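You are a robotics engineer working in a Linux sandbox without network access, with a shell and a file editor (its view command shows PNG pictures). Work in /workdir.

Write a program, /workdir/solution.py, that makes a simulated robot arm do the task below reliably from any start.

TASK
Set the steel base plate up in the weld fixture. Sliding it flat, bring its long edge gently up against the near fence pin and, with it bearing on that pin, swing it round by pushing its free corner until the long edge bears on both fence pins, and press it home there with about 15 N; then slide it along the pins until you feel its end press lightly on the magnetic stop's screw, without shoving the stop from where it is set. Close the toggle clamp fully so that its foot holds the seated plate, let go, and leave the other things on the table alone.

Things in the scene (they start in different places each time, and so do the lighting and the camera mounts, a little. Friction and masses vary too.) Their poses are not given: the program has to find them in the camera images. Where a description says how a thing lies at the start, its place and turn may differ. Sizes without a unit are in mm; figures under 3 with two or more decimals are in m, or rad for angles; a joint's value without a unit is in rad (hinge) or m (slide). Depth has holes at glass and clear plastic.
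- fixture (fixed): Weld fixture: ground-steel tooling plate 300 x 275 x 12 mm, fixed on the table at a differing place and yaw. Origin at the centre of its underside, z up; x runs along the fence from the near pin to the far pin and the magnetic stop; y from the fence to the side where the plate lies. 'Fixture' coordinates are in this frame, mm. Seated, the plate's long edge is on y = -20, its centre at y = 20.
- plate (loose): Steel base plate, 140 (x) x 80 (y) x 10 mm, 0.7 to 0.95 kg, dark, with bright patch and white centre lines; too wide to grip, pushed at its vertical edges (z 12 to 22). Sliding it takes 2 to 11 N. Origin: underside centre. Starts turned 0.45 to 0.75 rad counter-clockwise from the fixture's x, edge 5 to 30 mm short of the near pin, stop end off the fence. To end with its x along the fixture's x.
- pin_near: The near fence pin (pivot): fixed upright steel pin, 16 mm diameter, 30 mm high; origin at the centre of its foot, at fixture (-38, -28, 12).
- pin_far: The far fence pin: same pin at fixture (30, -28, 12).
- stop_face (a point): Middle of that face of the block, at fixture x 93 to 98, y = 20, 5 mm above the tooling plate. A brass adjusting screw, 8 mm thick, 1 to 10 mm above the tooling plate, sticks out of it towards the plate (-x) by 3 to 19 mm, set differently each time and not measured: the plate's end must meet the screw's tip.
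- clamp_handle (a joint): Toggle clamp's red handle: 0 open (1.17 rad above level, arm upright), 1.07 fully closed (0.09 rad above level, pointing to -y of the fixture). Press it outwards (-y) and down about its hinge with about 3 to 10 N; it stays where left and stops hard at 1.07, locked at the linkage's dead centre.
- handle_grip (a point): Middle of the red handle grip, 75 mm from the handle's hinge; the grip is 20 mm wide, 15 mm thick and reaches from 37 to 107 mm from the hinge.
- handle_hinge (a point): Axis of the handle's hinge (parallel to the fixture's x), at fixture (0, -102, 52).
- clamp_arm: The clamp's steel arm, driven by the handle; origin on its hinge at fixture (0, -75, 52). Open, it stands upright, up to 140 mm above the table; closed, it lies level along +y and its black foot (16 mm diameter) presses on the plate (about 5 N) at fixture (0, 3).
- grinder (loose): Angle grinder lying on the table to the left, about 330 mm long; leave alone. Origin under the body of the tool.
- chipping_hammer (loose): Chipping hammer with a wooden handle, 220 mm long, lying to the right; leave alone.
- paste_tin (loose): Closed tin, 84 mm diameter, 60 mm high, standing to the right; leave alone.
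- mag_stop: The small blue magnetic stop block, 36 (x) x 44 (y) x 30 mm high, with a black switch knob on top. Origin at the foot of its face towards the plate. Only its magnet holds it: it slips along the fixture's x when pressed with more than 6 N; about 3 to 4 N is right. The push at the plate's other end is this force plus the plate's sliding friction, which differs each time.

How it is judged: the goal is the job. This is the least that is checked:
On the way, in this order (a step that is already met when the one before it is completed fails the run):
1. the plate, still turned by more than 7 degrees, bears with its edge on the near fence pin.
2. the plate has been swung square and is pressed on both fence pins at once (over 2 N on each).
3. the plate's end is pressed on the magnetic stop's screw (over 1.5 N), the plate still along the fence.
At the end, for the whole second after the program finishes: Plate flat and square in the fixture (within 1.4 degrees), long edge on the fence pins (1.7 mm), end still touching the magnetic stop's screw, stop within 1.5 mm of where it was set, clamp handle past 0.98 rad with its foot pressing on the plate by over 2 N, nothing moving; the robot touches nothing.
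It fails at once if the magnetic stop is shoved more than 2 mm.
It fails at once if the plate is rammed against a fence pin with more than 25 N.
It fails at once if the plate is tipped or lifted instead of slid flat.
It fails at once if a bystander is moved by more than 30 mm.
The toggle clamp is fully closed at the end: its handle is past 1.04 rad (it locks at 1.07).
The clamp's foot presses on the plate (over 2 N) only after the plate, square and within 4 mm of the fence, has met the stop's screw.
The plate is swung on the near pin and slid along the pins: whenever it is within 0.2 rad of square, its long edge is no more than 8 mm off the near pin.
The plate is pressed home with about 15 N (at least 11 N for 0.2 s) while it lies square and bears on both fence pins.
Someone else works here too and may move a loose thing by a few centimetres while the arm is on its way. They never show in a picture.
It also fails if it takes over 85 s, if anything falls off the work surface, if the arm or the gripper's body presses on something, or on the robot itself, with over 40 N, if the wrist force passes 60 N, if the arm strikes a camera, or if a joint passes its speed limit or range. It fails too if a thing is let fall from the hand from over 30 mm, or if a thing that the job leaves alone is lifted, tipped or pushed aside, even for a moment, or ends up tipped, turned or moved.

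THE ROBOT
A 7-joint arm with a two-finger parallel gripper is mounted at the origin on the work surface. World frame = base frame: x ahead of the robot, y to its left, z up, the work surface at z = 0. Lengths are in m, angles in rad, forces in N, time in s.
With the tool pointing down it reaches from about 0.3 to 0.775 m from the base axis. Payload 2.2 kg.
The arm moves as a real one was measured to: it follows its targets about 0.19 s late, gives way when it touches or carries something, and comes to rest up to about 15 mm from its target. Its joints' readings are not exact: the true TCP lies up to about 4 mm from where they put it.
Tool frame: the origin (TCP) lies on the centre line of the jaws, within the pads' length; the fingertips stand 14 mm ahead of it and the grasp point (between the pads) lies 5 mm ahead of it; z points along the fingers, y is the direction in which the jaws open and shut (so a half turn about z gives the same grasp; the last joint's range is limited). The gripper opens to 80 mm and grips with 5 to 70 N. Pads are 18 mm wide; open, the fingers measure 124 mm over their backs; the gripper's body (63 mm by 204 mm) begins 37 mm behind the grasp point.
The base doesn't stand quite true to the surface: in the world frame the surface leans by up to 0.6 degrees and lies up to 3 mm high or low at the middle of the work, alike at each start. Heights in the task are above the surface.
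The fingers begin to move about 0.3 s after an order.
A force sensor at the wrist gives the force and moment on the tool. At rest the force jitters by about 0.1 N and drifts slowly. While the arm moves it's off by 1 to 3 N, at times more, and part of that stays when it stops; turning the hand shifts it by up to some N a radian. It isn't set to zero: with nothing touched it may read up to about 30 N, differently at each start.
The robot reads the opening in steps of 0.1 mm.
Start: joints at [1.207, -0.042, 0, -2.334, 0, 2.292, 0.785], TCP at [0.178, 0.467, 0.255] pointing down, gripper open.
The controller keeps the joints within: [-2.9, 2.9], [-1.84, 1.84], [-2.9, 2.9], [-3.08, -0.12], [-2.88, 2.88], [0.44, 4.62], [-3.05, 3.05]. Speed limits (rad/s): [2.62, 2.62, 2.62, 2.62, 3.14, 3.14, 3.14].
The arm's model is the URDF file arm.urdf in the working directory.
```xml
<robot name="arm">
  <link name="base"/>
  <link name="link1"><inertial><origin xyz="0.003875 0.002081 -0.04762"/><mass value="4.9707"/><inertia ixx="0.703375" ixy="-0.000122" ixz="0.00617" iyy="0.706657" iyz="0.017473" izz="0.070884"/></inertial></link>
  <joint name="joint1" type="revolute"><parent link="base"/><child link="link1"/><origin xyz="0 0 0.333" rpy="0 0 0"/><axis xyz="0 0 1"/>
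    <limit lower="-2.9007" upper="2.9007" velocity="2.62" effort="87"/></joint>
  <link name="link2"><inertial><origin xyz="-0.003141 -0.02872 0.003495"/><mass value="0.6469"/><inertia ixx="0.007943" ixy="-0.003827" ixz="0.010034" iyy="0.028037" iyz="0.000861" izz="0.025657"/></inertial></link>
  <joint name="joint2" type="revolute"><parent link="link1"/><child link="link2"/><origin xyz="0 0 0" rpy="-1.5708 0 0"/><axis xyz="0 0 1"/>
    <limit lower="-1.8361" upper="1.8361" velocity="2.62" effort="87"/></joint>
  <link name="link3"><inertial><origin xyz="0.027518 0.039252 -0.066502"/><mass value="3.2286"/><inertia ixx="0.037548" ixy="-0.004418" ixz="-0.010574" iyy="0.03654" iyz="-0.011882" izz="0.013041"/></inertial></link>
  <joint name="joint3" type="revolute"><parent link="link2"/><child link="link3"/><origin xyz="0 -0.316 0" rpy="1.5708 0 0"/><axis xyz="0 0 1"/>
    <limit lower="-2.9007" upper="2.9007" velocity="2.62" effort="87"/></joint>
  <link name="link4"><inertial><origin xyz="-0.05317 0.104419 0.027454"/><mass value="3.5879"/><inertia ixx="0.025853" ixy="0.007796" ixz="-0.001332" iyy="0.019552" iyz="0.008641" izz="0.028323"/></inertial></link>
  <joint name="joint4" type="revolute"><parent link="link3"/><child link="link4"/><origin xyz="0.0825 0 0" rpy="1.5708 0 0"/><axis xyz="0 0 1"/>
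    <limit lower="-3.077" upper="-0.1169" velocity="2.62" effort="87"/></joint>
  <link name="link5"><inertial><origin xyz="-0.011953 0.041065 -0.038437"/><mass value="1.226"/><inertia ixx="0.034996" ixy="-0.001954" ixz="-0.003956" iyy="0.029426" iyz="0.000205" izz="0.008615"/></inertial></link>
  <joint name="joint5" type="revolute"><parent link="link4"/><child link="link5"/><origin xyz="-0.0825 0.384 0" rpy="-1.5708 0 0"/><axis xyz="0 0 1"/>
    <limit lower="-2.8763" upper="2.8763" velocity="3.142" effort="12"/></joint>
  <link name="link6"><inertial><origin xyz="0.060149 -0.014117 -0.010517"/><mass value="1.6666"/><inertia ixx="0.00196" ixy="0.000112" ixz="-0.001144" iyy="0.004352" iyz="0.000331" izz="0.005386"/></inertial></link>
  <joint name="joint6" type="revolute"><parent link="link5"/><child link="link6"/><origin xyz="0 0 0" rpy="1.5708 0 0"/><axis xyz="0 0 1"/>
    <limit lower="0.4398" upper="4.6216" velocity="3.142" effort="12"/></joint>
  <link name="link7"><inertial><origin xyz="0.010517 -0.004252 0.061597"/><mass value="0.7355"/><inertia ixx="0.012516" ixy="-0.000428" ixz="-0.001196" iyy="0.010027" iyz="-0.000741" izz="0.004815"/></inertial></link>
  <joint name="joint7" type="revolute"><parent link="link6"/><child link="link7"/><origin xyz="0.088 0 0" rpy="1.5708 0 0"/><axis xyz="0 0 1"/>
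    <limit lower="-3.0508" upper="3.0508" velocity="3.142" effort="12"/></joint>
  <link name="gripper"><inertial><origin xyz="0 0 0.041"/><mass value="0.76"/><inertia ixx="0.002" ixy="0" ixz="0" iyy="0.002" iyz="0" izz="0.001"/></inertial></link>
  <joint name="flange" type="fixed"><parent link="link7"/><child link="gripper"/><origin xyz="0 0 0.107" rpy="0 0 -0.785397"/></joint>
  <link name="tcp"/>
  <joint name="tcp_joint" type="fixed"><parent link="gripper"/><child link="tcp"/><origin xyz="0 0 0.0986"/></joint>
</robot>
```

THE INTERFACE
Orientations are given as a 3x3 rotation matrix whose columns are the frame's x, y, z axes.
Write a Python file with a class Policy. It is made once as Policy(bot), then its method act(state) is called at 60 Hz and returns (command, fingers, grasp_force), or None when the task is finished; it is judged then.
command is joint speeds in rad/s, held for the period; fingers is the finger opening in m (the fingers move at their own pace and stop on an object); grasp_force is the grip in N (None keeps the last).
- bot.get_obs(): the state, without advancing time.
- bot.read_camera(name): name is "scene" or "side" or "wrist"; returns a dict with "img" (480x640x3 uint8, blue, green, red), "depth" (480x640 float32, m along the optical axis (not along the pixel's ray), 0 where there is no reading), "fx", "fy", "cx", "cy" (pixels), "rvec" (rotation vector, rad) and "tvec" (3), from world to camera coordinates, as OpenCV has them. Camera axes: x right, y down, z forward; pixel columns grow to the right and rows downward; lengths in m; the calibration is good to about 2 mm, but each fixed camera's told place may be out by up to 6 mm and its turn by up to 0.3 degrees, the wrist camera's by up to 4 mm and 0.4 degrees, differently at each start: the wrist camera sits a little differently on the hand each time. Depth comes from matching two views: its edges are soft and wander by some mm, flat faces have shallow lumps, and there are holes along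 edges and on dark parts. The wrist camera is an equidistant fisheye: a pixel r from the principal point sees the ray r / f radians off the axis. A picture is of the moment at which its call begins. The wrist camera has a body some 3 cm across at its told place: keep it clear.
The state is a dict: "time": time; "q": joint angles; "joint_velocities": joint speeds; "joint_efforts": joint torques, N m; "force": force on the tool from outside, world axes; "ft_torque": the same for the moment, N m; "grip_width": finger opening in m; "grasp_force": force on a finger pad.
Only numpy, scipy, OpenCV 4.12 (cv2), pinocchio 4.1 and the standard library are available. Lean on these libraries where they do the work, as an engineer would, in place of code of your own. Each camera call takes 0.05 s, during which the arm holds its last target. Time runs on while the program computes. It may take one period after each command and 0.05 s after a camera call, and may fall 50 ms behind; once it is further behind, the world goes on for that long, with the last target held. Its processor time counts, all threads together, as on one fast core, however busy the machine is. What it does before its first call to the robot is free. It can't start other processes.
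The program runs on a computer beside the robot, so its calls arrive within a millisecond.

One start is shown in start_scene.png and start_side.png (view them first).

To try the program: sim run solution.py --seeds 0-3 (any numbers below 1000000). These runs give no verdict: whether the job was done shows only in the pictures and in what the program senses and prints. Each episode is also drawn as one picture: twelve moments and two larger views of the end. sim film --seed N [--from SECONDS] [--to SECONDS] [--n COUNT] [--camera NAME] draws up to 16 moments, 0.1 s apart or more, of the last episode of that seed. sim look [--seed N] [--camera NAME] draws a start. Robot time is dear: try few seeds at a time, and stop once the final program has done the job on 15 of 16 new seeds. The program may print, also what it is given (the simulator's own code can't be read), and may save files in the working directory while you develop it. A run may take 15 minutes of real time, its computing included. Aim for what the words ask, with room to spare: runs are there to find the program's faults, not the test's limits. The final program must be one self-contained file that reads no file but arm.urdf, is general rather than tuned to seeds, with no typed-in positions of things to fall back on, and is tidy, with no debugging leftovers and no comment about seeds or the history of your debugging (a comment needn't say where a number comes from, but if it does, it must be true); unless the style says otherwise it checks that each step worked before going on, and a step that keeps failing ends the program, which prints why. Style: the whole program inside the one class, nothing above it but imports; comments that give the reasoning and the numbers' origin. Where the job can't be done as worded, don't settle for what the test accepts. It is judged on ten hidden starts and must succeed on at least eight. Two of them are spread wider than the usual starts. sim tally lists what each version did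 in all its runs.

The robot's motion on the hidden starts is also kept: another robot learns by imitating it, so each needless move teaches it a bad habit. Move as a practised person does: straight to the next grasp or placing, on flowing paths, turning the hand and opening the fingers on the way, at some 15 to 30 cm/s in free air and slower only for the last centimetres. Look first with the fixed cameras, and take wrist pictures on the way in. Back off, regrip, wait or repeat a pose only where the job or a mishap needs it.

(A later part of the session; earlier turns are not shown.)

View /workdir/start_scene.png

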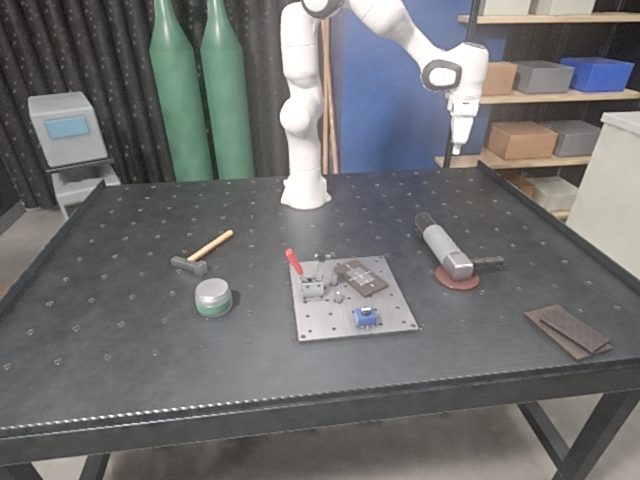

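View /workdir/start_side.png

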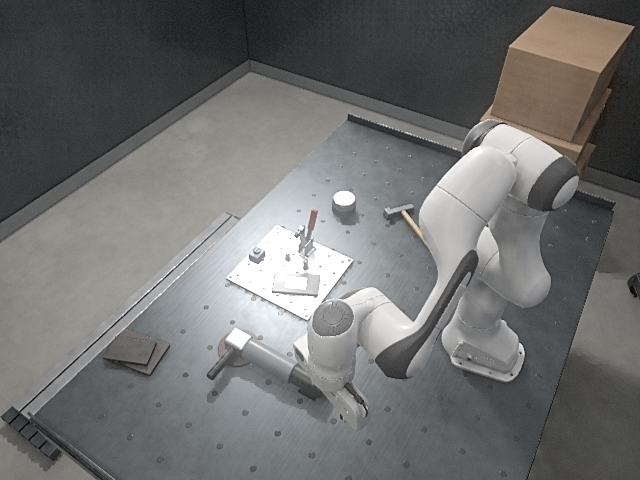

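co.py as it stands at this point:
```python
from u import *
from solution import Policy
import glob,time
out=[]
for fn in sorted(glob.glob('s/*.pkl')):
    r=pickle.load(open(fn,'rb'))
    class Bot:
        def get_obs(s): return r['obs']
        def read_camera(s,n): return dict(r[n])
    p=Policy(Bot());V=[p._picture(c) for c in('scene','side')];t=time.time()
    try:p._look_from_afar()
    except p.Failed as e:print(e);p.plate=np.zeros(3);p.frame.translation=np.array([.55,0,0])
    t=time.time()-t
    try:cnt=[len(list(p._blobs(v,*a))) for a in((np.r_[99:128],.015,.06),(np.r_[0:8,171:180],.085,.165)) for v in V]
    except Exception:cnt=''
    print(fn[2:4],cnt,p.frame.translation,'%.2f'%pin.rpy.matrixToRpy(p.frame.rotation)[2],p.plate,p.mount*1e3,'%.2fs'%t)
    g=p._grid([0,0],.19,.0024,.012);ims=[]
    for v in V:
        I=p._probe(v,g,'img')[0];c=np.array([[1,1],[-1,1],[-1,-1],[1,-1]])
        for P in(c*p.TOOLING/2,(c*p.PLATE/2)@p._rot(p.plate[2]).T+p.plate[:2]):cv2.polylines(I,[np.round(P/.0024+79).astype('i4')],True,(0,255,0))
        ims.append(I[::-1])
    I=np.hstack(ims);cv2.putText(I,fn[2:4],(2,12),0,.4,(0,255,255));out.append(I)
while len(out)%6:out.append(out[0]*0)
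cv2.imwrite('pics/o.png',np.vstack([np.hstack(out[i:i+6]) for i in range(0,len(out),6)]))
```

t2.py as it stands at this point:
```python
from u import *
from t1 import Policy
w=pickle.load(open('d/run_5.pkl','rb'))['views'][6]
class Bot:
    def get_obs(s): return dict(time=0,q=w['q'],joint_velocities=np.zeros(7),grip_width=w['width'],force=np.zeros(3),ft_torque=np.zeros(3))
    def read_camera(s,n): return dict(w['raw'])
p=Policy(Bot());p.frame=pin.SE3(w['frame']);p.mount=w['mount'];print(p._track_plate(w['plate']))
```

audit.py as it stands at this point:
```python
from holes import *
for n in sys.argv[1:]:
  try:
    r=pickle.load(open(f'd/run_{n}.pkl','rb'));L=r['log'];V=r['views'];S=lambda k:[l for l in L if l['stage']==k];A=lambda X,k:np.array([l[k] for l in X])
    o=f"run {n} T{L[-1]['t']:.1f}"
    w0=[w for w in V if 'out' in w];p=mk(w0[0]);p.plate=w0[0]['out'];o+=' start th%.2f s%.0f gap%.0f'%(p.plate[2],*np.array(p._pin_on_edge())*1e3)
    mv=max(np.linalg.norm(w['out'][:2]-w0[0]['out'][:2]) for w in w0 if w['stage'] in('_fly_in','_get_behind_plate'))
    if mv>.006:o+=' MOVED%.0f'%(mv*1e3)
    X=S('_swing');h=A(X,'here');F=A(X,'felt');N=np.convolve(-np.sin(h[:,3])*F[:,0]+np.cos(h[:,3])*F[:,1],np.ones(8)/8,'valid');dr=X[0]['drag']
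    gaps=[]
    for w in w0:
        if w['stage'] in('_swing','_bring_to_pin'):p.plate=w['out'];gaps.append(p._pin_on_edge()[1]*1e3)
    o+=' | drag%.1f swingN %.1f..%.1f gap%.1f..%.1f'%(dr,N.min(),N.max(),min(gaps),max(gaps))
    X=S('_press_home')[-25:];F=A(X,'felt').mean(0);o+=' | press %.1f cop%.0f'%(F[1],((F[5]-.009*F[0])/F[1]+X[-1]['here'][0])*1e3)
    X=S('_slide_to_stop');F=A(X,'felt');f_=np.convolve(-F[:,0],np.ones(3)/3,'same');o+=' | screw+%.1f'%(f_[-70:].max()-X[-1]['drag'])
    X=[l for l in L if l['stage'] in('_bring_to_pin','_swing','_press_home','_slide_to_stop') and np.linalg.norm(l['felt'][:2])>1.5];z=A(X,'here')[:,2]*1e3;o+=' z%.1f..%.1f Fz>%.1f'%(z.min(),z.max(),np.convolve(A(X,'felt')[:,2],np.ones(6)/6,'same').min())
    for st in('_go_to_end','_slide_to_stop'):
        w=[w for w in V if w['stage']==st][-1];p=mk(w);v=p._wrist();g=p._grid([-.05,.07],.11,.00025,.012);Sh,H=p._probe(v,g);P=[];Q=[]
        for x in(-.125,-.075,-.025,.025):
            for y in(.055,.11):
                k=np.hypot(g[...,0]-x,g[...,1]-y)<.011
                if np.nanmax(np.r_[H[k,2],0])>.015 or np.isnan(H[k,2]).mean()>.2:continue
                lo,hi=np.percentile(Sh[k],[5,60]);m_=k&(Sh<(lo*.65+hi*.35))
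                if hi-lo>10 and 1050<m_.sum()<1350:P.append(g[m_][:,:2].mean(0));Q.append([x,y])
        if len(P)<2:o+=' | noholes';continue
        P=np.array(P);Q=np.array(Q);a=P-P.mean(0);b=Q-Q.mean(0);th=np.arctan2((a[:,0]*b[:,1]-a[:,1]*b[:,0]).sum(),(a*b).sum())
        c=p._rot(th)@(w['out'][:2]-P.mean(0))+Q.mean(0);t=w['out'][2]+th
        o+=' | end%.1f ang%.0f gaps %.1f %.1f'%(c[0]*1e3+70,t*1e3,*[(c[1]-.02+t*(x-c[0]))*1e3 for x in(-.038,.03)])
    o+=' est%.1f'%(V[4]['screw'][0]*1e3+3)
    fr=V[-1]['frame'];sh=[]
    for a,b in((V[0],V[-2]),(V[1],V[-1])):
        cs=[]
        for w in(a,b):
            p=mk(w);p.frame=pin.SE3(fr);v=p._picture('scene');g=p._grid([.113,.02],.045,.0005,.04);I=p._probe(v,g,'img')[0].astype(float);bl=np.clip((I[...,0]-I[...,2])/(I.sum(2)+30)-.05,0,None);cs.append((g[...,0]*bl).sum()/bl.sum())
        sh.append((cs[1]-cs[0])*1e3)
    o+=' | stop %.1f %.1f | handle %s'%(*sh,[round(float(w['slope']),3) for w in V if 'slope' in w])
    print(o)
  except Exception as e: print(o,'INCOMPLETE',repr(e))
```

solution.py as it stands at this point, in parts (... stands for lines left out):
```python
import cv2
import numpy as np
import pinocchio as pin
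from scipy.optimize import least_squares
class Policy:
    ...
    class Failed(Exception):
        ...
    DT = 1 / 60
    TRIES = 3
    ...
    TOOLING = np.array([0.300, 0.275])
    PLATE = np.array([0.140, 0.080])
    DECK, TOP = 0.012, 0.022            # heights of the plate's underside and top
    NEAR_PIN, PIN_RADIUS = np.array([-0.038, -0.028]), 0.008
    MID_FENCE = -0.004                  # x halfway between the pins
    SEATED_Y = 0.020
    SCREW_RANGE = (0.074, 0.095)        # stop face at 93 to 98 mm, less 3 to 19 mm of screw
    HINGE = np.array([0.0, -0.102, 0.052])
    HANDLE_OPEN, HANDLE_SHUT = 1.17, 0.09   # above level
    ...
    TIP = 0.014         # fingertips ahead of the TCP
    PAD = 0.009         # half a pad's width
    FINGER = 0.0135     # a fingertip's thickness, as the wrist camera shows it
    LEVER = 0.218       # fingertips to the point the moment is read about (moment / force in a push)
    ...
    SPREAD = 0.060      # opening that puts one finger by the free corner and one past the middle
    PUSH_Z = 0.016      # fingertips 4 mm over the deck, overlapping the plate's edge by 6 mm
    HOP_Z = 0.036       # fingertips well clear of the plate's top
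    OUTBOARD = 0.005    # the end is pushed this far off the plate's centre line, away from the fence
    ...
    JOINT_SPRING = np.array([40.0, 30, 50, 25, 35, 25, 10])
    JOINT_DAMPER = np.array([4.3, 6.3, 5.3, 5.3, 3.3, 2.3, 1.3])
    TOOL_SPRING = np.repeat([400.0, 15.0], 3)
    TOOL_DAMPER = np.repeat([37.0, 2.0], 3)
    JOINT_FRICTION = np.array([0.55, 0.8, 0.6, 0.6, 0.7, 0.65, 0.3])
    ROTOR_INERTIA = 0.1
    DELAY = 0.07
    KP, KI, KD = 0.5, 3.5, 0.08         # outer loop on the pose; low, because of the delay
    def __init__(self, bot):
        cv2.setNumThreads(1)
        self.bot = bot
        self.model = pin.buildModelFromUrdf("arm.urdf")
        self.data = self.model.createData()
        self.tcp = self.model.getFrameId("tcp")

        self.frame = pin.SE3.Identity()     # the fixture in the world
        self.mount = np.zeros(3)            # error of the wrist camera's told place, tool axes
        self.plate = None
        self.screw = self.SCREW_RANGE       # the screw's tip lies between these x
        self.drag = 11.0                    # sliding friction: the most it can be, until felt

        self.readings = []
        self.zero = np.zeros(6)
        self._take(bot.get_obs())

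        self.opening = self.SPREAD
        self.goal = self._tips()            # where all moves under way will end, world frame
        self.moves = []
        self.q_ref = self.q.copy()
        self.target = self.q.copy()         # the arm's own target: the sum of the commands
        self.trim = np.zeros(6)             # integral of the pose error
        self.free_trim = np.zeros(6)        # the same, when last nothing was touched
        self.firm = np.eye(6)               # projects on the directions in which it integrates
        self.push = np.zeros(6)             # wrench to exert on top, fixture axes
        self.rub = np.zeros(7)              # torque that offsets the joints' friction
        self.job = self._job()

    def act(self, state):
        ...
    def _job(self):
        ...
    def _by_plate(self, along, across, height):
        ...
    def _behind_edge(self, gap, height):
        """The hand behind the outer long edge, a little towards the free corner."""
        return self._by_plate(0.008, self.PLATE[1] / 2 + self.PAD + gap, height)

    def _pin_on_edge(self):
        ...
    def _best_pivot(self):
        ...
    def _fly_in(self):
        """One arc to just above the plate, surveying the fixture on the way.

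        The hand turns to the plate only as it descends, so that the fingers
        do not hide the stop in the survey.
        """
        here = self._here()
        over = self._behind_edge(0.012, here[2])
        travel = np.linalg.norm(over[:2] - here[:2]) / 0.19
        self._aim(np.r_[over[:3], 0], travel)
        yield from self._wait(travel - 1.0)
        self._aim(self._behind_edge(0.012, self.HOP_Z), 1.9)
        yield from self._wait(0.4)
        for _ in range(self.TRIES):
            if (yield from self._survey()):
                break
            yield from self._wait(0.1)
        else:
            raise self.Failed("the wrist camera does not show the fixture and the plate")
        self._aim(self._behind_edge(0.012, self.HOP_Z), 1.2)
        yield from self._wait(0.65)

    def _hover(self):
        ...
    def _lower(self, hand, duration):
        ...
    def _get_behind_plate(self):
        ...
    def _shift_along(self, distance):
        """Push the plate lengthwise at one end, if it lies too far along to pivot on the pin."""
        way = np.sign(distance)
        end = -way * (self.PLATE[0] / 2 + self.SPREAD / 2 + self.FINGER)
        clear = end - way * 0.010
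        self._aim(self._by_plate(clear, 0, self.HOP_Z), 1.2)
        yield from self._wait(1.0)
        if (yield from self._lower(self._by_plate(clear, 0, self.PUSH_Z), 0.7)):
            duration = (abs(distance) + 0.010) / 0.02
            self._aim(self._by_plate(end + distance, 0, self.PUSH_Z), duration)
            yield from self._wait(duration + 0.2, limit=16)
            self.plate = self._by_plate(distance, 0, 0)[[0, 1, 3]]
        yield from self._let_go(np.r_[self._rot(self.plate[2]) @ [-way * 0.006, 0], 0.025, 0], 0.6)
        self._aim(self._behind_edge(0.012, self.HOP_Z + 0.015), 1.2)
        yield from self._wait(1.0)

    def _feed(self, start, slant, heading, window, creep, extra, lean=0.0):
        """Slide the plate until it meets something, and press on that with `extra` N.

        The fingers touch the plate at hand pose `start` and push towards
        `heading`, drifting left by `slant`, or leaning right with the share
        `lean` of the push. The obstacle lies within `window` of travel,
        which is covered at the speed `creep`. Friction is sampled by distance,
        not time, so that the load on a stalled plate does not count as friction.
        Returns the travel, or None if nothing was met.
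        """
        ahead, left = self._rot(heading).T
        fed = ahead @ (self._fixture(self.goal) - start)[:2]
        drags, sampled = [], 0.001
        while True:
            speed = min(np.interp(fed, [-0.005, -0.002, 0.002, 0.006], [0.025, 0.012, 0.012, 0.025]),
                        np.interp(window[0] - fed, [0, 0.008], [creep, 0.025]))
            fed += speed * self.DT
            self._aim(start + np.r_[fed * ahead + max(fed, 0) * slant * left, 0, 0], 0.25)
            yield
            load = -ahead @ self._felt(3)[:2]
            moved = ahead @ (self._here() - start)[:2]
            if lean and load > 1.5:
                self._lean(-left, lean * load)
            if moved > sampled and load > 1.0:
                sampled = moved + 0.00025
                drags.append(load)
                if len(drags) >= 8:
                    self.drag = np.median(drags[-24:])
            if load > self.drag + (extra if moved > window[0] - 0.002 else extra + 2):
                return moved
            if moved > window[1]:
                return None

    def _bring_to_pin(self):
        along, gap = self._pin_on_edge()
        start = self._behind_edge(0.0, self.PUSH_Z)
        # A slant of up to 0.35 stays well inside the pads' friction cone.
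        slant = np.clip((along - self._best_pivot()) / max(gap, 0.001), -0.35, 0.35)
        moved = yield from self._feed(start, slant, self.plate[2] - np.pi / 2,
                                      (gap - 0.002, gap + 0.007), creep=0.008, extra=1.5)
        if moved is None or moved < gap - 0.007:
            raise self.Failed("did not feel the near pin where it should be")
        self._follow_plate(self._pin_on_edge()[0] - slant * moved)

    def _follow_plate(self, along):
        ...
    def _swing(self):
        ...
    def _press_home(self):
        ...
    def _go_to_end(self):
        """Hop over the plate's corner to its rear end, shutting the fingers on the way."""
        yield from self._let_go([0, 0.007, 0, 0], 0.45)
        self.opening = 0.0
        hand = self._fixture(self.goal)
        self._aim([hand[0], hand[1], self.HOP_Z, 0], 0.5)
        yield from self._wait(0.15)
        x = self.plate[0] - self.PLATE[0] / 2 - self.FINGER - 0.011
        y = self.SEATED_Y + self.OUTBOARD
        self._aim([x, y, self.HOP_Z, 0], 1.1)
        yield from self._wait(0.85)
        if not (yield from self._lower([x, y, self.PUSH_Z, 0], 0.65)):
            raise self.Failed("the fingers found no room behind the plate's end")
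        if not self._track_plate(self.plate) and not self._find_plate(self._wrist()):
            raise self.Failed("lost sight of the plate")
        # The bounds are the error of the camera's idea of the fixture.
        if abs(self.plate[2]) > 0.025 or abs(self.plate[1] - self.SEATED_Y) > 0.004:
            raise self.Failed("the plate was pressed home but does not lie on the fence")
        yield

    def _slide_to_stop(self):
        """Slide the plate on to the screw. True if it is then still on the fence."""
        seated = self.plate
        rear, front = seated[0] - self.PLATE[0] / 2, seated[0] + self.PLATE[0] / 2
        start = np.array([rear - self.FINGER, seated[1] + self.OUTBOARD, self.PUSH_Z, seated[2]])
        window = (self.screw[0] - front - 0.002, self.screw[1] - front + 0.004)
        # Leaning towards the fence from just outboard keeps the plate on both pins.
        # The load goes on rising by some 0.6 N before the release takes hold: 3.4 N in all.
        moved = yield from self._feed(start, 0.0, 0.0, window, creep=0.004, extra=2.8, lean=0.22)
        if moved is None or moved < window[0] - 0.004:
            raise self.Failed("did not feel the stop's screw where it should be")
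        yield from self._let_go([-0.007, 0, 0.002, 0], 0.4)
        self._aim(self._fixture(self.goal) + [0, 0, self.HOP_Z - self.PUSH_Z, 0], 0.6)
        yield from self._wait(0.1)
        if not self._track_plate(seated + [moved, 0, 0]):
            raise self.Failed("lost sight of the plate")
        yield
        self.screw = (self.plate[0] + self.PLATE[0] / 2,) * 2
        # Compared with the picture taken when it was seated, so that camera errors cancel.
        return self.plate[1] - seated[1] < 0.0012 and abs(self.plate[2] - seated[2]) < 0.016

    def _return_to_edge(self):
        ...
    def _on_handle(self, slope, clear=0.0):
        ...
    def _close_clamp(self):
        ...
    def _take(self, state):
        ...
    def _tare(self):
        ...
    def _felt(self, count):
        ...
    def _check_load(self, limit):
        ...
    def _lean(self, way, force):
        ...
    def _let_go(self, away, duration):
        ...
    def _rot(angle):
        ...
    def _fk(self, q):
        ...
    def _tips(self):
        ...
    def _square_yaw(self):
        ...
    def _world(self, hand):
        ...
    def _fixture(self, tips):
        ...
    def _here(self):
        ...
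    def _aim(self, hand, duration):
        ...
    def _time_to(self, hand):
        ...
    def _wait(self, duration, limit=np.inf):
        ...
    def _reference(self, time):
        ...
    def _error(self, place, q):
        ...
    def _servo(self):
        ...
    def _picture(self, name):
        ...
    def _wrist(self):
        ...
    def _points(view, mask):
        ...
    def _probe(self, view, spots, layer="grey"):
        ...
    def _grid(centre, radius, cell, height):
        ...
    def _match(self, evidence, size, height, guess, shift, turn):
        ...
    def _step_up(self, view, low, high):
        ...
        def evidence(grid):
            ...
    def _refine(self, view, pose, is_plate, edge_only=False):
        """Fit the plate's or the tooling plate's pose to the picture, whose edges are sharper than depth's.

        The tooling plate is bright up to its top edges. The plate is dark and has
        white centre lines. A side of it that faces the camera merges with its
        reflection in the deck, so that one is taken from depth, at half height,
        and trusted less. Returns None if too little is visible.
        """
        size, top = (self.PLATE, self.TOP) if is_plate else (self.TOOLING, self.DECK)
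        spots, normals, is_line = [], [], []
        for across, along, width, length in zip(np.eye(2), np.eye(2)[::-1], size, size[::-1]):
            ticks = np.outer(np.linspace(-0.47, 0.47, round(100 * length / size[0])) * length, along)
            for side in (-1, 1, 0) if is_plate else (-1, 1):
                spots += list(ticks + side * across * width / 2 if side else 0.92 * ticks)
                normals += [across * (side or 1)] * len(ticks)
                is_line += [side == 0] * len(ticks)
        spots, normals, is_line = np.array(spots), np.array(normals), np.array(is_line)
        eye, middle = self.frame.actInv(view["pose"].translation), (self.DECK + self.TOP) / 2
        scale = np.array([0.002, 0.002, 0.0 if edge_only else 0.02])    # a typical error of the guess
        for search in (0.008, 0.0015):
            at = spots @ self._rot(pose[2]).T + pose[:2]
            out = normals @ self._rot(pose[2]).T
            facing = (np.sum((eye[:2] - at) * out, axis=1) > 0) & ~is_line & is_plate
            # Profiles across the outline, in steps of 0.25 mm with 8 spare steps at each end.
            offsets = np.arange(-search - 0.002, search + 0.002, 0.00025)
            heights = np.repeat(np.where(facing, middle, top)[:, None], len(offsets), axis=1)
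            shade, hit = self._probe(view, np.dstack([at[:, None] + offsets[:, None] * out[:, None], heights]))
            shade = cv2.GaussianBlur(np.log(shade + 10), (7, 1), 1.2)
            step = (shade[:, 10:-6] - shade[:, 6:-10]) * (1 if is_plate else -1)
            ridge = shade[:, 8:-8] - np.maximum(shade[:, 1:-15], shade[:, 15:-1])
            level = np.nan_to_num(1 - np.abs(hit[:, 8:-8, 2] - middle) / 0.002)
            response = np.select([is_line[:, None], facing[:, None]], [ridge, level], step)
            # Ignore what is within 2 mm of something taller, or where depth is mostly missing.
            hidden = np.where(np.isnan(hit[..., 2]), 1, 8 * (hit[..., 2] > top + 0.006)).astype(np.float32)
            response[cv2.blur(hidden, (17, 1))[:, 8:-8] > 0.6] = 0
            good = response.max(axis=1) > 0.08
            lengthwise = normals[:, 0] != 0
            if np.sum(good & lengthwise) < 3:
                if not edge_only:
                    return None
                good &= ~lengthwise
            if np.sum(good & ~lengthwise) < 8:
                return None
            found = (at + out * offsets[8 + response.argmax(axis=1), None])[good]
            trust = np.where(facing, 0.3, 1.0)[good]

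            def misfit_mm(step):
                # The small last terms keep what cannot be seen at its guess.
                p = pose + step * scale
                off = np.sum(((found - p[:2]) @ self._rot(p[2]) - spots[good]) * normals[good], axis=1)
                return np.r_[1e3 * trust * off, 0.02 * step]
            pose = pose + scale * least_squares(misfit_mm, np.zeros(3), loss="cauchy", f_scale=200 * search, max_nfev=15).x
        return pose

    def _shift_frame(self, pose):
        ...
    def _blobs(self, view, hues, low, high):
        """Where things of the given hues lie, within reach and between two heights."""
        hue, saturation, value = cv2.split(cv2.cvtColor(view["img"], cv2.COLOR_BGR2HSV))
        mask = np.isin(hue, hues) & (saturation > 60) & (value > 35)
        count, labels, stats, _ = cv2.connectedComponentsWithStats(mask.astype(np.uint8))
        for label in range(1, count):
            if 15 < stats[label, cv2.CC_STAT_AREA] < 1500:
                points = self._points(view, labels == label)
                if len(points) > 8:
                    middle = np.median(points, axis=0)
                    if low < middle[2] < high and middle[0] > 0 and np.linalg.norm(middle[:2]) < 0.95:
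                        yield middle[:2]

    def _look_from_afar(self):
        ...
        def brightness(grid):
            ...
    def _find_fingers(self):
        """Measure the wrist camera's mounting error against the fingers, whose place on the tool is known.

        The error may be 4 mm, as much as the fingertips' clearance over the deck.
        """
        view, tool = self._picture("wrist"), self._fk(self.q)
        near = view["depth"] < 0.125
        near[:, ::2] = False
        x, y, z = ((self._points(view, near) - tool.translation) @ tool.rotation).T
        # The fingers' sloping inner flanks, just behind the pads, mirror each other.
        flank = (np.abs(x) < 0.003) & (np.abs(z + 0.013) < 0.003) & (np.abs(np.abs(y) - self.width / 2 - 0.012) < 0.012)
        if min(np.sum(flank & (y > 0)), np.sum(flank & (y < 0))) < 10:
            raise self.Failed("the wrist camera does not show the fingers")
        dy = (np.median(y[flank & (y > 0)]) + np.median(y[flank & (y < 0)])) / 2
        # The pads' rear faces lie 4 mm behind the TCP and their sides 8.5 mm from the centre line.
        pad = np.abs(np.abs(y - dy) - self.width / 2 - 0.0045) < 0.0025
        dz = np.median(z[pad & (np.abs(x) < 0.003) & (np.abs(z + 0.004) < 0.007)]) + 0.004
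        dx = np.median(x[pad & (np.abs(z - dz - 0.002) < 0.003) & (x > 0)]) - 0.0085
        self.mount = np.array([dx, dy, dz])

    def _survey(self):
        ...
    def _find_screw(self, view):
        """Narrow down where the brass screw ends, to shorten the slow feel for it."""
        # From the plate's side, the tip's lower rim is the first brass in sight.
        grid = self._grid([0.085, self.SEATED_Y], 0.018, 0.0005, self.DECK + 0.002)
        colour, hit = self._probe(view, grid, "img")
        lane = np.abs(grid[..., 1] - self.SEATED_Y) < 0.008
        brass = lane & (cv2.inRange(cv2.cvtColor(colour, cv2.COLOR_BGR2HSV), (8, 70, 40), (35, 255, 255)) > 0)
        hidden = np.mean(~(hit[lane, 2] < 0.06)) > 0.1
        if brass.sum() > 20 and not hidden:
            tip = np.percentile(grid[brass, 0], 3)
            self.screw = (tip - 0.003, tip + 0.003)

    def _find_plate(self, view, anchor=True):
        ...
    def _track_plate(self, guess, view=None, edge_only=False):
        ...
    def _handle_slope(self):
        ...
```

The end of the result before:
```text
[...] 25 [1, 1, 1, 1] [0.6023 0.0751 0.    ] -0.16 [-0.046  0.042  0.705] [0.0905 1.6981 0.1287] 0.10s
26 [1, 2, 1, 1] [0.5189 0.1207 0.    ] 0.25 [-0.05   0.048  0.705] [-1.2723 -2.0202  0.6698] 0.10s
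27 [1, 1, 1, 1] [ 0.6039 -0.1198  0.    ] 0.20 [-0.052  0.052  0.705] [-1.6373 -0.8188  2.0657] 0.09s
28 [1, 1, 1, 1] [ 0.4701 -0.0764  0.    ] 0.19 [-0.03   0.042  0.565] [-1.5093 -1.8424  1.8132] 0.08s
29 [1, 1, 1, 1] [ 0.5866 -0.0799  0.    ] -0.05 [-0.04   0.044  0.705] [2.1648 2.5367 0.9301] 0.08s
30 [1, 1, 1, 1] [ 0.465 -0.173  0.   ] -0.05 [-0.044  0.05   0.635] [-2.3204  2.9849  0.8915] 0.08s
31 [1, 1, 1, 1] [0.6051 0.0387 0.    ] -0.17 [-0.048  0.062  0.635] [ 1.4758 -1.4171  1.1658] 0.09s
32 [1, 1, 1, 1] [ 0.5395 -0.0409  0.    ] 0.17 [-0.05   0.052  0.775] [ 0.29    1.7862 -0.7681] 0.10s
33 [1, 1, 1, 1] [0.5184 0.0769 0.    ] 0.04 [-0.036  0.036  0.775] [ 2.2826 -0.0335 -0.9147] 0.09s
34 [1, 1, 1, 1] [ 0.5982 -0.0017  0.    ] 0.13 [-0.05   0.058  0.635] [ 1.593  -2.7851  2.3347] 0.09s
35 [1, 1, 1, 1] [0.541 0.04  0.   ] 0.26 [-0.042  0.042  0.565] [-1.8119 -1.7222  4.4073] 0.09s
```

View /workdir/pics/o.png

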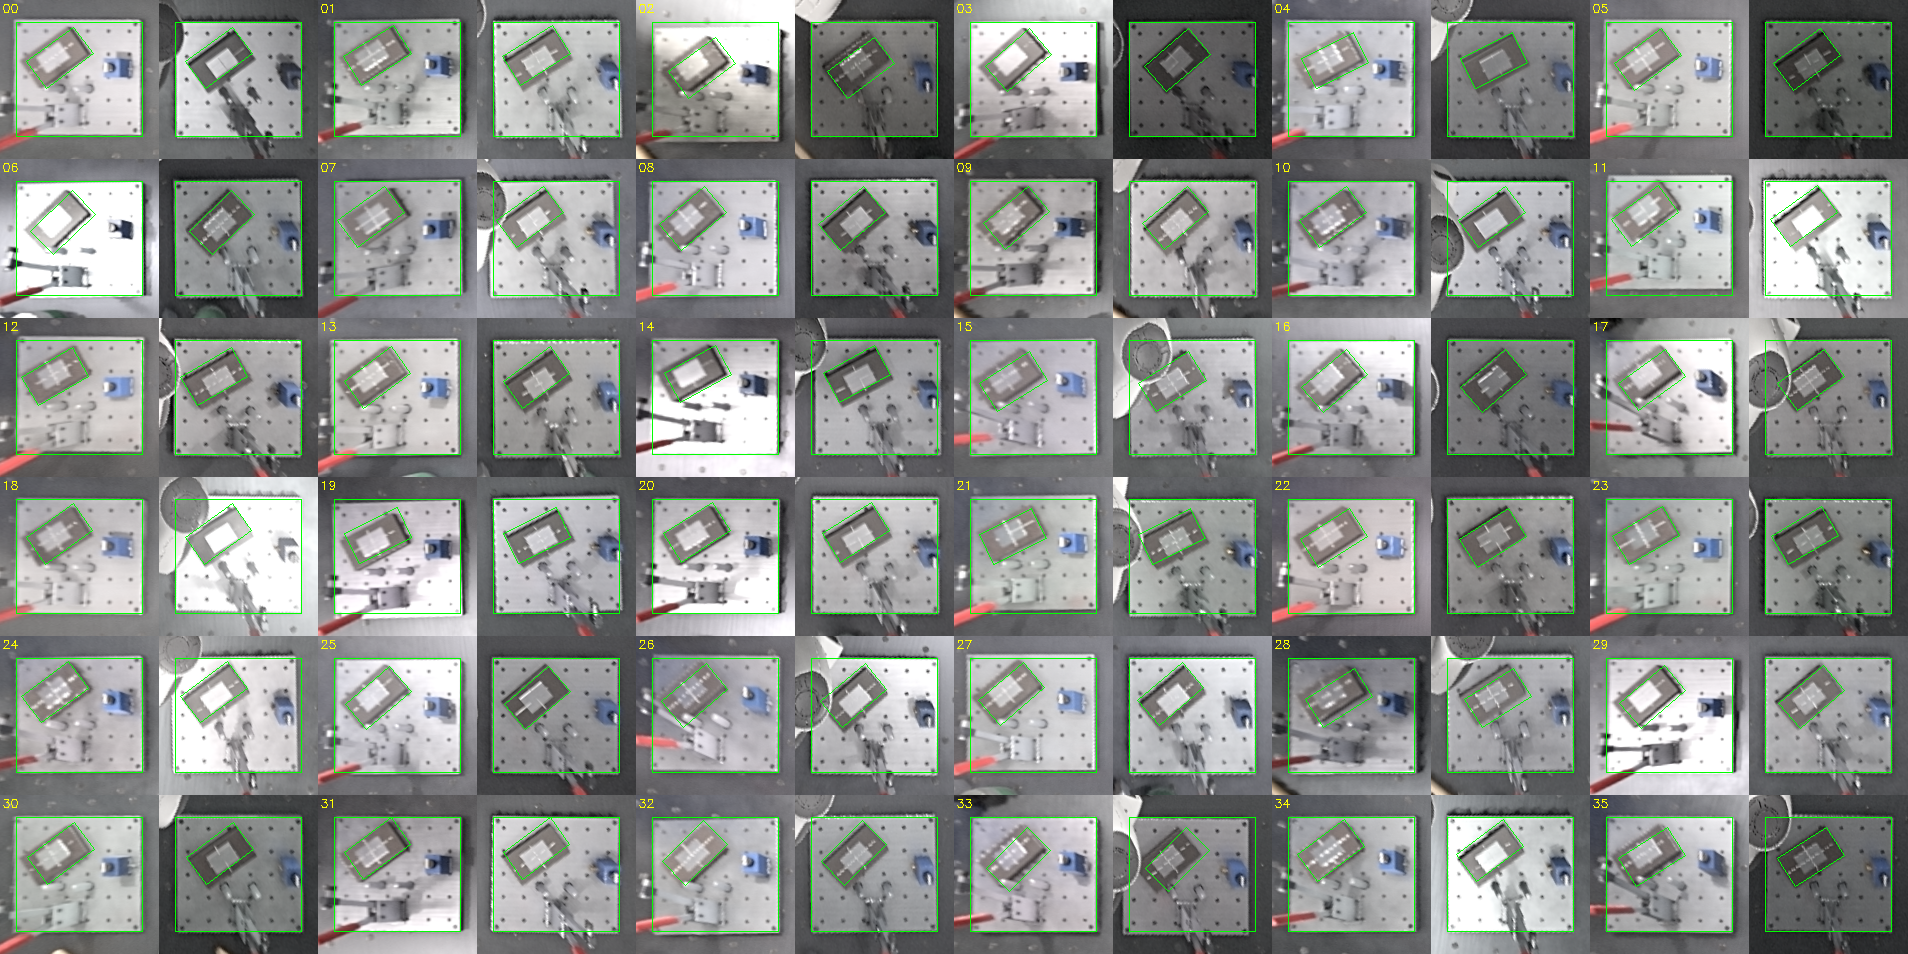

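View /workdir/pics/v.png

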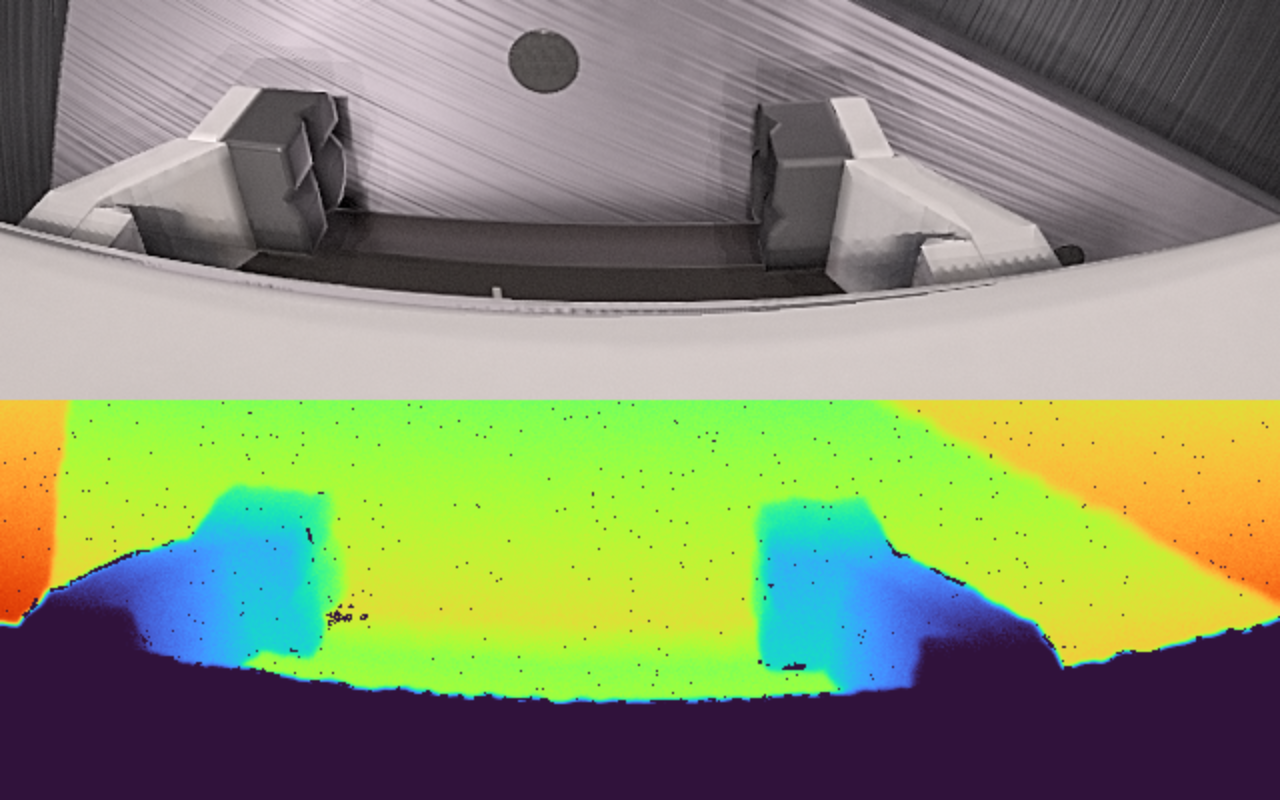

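```bash
cd /workdir; python3 - <<'E'
s=open('solution.py').read()
a="            lengthwise = normals[:, 0] != 0\n"
open('t1.py','w').write(s.replace(a,a+"            print(pose,[(tuple(n),int((good&(normals==n).all(1)&~is_line).sum())) for n in np.array([[1,0],[-1,0],[0,1],[0,-1]])],(good&is_line).sum(),np.round(offsets[8+response.argmax(1)][good]*1e3,1),np.round(spots[good,0]*1e3))\n"))
E
sed -i "s/run_5.pkl','rb'))\['views'\]\[6\]/run_10.pkl','rb'))['views'][8]/; s/w\['plate'\]))/w['plate'],edge_only=True))/" t2.py; python3 t2.py
```

```text
[-0.0516  0.0456  0.4668] [((np.int64(1), np.int64(0)), 0), ((np.int64(-1), np.int64(0)), 0), ((np.int64(0), np.int64(1)), 50), ((np.int64(0), np.int64(-1)), 0)] 1 [-0.2  1.3  0.5  1.   0.5  0.8  0.   1.   0.   0.3  1.5  1.   0.8  0.3  0.8  0.8  0.   0.3  0.3  0.5  0.   0.3  0.3 -0.2  1.   0.   0.  -0.5 -0.7  0.3  0.  -0.5  0.
  0.5  0.3  0.3  0.5  0.5  0.3  0.8  0.5  0.8  0.5  0.5  0.5  0.5  0.  -0.2  1.   1.   3.3] [  0. -27. -26. -25. -23. -22. -21. -19. -18. -17. -15. -14. -13. -11. -10.  -9.  -7.  -6.  -5.  -3.  -2.  -1.   1.   2.   3.   5.   6.   7.   9.  10.  11.  13.  14.
  15.  17.  18.  19.  21.  22.  23.  25.  26.  27.  29.  30.  31.  33.  34.  35.  37.  38.]
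[-0.0518  0.0459  0.4668] [((np.int64(1), np.int64(0)), 0), ((np.int64(-1), np.int64(0)), 0), ((np.int64(0), np.int64(1)), 50), ((np.int64(0), np.int64(-1)), 0)] 1 [-0.3  0.7  0.7  0.5 -0.3  0.2 -0.5  0.5 -0.3 -0.3  1.2  0.7  0.5 -0.3  0.2  0.2 -0.5  0.2 -0.3 -0.  -0.3 -0.3 -0.3 -1.  -0.8 -0.5 -0.5 -0.5 -1.  -0.  -0.5 -1.  -0.3
 -0.  -0.3 -0.3  0.2 -0.5 -0.3  0.2 -0.  -0.5 -0.  -0.  -0.  -0.  -0.5 -0.8 -0.3  0.5 -0. ] [  0. -27. -26. -25. -23. -22. -21. -19. -18. -17. -15. -14. -13. -11. -10.  -9.  -7.  -6.  -5.  -3.  -2.  -1.   1.   2.   3.   5.   6.   7.   9.  10.  11.  13.  14.
  15.  17.  18.  19.  21.  22.  23.  25.  26.  27.  29.  30.  31.  33.  34.  35.  37.  38.]
True
```

```bash
cd /workdir; python3 - <<'E'
s=open('solution.py').read()
def rep(a,b):
    global s
    assert a in s,a
    s=s.replace(a,b)
rep("self.screw = self.SCREW_RANGE       # the screw's tip lies between these x","self.screw = self.SCREW_RANGE[0]    # the least x at which the screw's tip may be met")
rep("self.screw = (tip - 0.003, tip + 0.003)","self.screw = np.percentile(grid[brass, 0], 3) - 0.003")
rep("            tip = np.percentile(grid[brass, 0], 3)\n","")
rep("window = (self.screw[0] - front - 0.002, self.screw[1] - front + 0.004)","window = (self.screw - front - 0.002, self.SCREW_RANGE[1] - front + 0.005)")
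rep("moved < window[0] - 0.004:","front + moved < self.SCREW_RANGE[0] - 0.006:")
rep("self.screw = (self.plate[0] + self.PLATE[0] / 2,) * 2","self.screw = self.plate[0] + self.PLATE[0] / 2")
rep('''            if load > self.drag + (extra if moved > window[0] - 0.002 else extra + 2):
                return moved
''','''            if moved > window[0] - 0.002:
                enough = self.drag + extra
            else:   # short of the window, allow for the jolts of starting and of the faster slide
                enough = self.drag + extra + 2 if len(drags) >= 8 else 18
            if load > enough:
                return moved
''')
rep("creep=0.008, extra=1.5","creep=0.008, extra=2.2")
rep("self._by_plate(0.008, self.PLATE[1]","self._by_plate(0.012, self.PLATE[1]")
rep('''        end = -way * (self.PLATE[0] / 2 + self.SPREAD / 2 + self.FINGER)
''','''        self.opening = 0.0
        end = -way * (self.PLATE[0] / 2 + self.FINGER)
''')
rep('''        self._aim(self._behind_edge(0.012, self.HOP_Z + 0.015), 1.2)
''','''        yield from self._wait(0.1)
        self.opening = self.SPREAD
        self._aim(self._behind_edge(0.012, self.HOP_Z + 0.015), 1.2)
''')
rep("rear faces lie 4 mm behind the TCP and their sides 8.5 mm from the centre line.","17 mm square faces are centred on the grasp point, 5 mm ahead of the TCP.".replace("17 mm square faces are centred","faces, some 17 mm square in the depth picture, are centred"))
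rep("(np.abs(z + 0.004) < 0.007)]) + 0.004","(np.abs(z + 0.0035) < 0.008)]) + 0.0035")
rep('''        self.mount = np.array([dx, dy, dz])
''','''        if not np.linalg.norm([dx, dy, dz]) < 0.012:
            raise self.Failed("the fingers are not where the wrist camera should see them")
        self.mount = np.array([dx, dy, dz])
''')
rep("(saturation > 60) & (value > 35)","(saturation > 50) & (value > 30)")
open('solution.py','w').write(s)
E
sed -i "s/V\[4\]\['screw'\]\[0\]\*1e3+3/np.ravel(V[4]['screw'])[0]*1e3+3/" audit.py
python3 co.py | cut -c1-90 | awk '{print $1,$2,$3,$4,$5}' | tr '\n' ';'
cat solution.py dbg_tail.py > f1.py; cat >> f1.py <<'E'
class Policy(Policy):
    # fake: the plate seems 35 mm elsewhere in the survey; then the robot really displaces it backwards by 30 mm
    n=0
    def _survey(s):
        r=yield from super()._survey(); s.plate=s.plate+[.025,-.025,.1]; return r
    def _hover(s):
        yield from super()._hover(); s.n+=1
        if s.n==1:
            yield from s._shift_along(-0.035); yield from super()._hover()
E
cat solution.py dbg_tail.py > f2.py; cat >> f2.py <<'E'
class Policy(Policy):
    # fake: plate comes 25 mm nearer after the last look (fingers land on it); screw not seen
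    n=0
    def _find_screw(s,v): pass
    def _hover(s):
        yield from super()._hover(); s.n+=1
        if s.n==1:
            s.plate=s._by_plate(0,-.03,0)[[0,1,3]]+0; s._pin_on_edge=lambda:(-.035,.02)
            s._aim(s._behind_edge(.012,s.HOP_Z),.7); yield from s._wait(.7)
        elif s.n==2: del s._pin_on_edge
E
sim run f1.py --seeds 5; sim run f2.py --seeds 9; python3 audit.py 16 17
```

```text
00 [1, 1, 1, 1];01 [1, 1, 1, 0];02 [1, 1, 1, 1];03 [1, 1, 1, 1];04 [1, 1, 1, 0];05 [1, 1, 1, 0];06 [1, 1, 1, 1];07 [1, 1, 1, 1];08 [1, 1, 1, 1];09 [1, 1, 1, 1];10 [1, 1, 1, 1];11 [1, 1, 1, 1];12 [1, 1, 1, 1];13 [1, 1, 1, 1];14 [1, 1, 1, 1];15 [1, 1, 1, 1];16 [1, 1, 1, 0];17 [1, 1, 1, 1];18 [1, 0, 1, 1];19 [1, 1, 1, 1];20 [1, 1, 1, 0];21 [1, 1, 1, 1];22 [1, 1, 1, 1];23 [1, 1, 1, 1];24 [1, 1, 1, 1];25 [1, 1, 1, 1];26 [1, 1, 1, 1];27 [1, 1, 1, 1];28 [1, 1, 1, 1];29 [1, 1, 1, 1];30 [1, 1, 1, 1];31 [1, 1, 1, 1];32 [1, 1, 1, 1];33 [1, 1, 0, 1];34 [1, 1, 1, 1];35 [1, 1, 1, 1];seed 5: ran (9.0 s)
  peaks (forces smoothed over 0.04 s; joint_speed as a share of its limit): {'wrist_N': 1.64, 'joint_speed': 0.32}
  printed:
    0.15 _fly_in [-368.5  329.   239.7 -275.5] drag 11.0 74.0
       1.65 plate True [-51.6  45.5 463. ] pin [-20.6  23.9] hand [-106.9  136.5  226.8    0.4] z0 1.8 F [ 0.8 -1.5 -1.3]
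    2.30 _get_behind_plate [-52.4  90.6 118.3 328.5] drag 11.0 72.0
       2.30 plate True [-53.2  46.6 466.1] pin [-20.   25.4] hand [-52.4  90.6 119.2 328.5] z0 1.0 F [ 0.5 -1.4 -1. ]
       2.67 plate True [-53.7  46.6 465.6] pin [-19.4  25.7] hand [-62.1  96.9  59.2 442.8] z0 1.1 F [ 0.6 -1.6 -0.1]
       3.03 plate True [-74.5  36.6 467.4] pin [ 3.5 26.1] hand [-70.5 106.9  36.1 464.6] z0 1.3 F [ 0.6 -1.4 -1. ]
       3.40 plate True [-93.1  27.4 459. ] pin [24.8 26. ] hand [-82.3 100.3  33.5 465.9] z0 1.2 F [ 0.6 -1.4 -0.1]
       3.77 plate True [-53.8  47.3 464.2] pin [-19.6  26.4] hand [-103.1   90.2   35.6  463.2] z0 1.3 F [ 0.5 -1.5 -1.4]
       4.13 plate True [-53.4  47.3 472.2] pin [-20.5  26.1] hand [-95.   96.1  38.6 462.1] z0 1.2 F [ 0.  -1.7 -0.7]
       4.50 plate True [-73.1  37.8 453.4] pin [ 2.7 26.5] hand [-70.2 108.4  36.  470.1] z0 1.1 F [ 0.6 -1.4 -0.7]
       4.87 plate True [-90.4  28.6 466.1] pin [21.4 26.1] hand [-81.8 101.3  33.9 459.9] z0 1.2 F [ 0.6 -1.3 -1.9]
       5.23 plate True [-54.1  47.3 468.2] pin [-19.6  26.5] hand [-101.    90.4   35.3  459.2] z0 1.3 F [ 0.5 -1.5 -0.4]
       5.60 plate True [-39.7  54.2 465.9] pin [-35.4  26.2] hand [-91.9  97.2  38.8 467.4] z0 1.2 F [ 0.1 -1.7 -1.9]
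       5.97 plate True [-68.3  39.6 460.7] pin [-2.9 26.1] hand [-60.7 112.9  36.2 465.9] z0 1.0 F [ 0.5 -1.4 -0.4]
       6.33 plate True [-76.9  35.6 464.6] pin [ 6.2 26.3] hand [-71.  105.9  32.7 462.9] z0 1.2 F [ 0.9 -1.1 -1.8]
    Stopped: the plate is out of sight or does not lie still
    saved 16 mount [2.3 1.1 1.9] frame [0.518 0.104 0.001] [-0.009 -0.016 -0.106]
seed 5 drawn, picture: /workdir/pics/film_53_5.png
1 run
seed 9: ran (11.3 s)
  peaks (forces smoothed over 0.04 s; joint_speed as a share of its limit): {'wrist_N': 22.1, 'joint_speed': 0.41}
  printed:
    0.15 _fly_in [-214.3  576.   239.7 -519.6] drag 11.0 74.0
       2.23 plate True [-45.4  50.2 727. ] pin [-46.5  15.3] hand [-80.3 146.5 224.2  11.3] z0 2.7 F [ 0.4 -0.2 -2.7]
    2.88 _get_behind_plate [-71.7 105.2 118.  437.1] drag 11.0 74.0
       2.88 plate True [-47.2  53.1 730.2] pin [-47.3  18.5] hand [-71.7 105.1 118.8 437.1] z0 1.9 F [ 0.2  0.1 -1.9]
       3.25 plate True [-45.6  50.7 730.5] pin [-46.8  15.7] hand [-76.8 102.2  59.1 648.8] z0 1.6 F [ 0.2  0.1 -3.6]
       5.25 plate True [-45.5  49.1 729.1] pin [-35.  20.] hand [-54.5  77.7  60.8 730.4] z0 1.5 F [-0.2  0.2  0.9]
       5.62 plate True [-45.7  50.  728. ] pin [-35.  20.] hand [-67.9  90.2  50.1 728.8] z0 1.5 F [-0.  -0.   1.2]
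       6.58 plate False [-45.5  49.1 728. ] pin [-35.  20.] hand [-78.3 103.1  35.5 727.3] z0 1.5 F [-0.1  0.2 -0.3]
       6.88 plate False [-45.5  49.1 728. ] pin [-35.  20.] hand [-77.7 103.1  35.7 727.3] z0 1.5 F [-0.1  0.2 -0.2]
       7.18 plate False [-45.5  49.1 728. ] pin [-35.  20.] hand [-77.4 103.   35.8 727.3] z0 1.5 F [-0.1  0.2 -0.2]
       7.48 plate False [-45.5  49.1 728. ] pin [-35.  20.] hand [-77.1 103.   35.9 727.3] z0 1.5 F [-0.1  0.2 -0.2]
       7.78 plate False [-45.5  49.1 728. ] pin [-35.  20.] hand [-77.  103.   36.  727.3] z0 1.5 F [-0.1  0.2 -0.2]
       8.08 plate False [-45.5  49.1 728. ] pin [-35.  20.] hand [-76.9 103.   36.  727.3] z0 1.5 F [-0.1  0.2 -0.3]
       8.38 plate False [-45.5  49.1 728. ] pin [-35.  20.] hand [-76.9 103.   36.  727.3] z0 1.5 F [-0.1  0.2 -0.2]
       8.70 plate False [-45.5  49.1 728. ] pin [-35.  20.] hand [-76.9 103.   36.  727.3] z0 1.5 F [-0.1  0.2 -0.3]
    Stopped: the plate is out of sight or does not lie still
    saved 17 mount [-0.6  1.4 -1.1] frame [ 0.487 -0.07   0.002] [-0.011 -0.01   0.144]
seed 9 drawn, picture: /workdir/pics/film_54_9.png
1 run
run 16 T7.5 start th0.46 s-21 gap24 MOVED45 INCOMPLETE IndexError('too many indices for array: array is 1-dimensional, but 2 were indexed')
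run 17 T9.8 start th0.73 s-46 gap15 INCOMPLETE IndexError('too many indices for array: array is 1-dimensional, but 2 were indexed')
```

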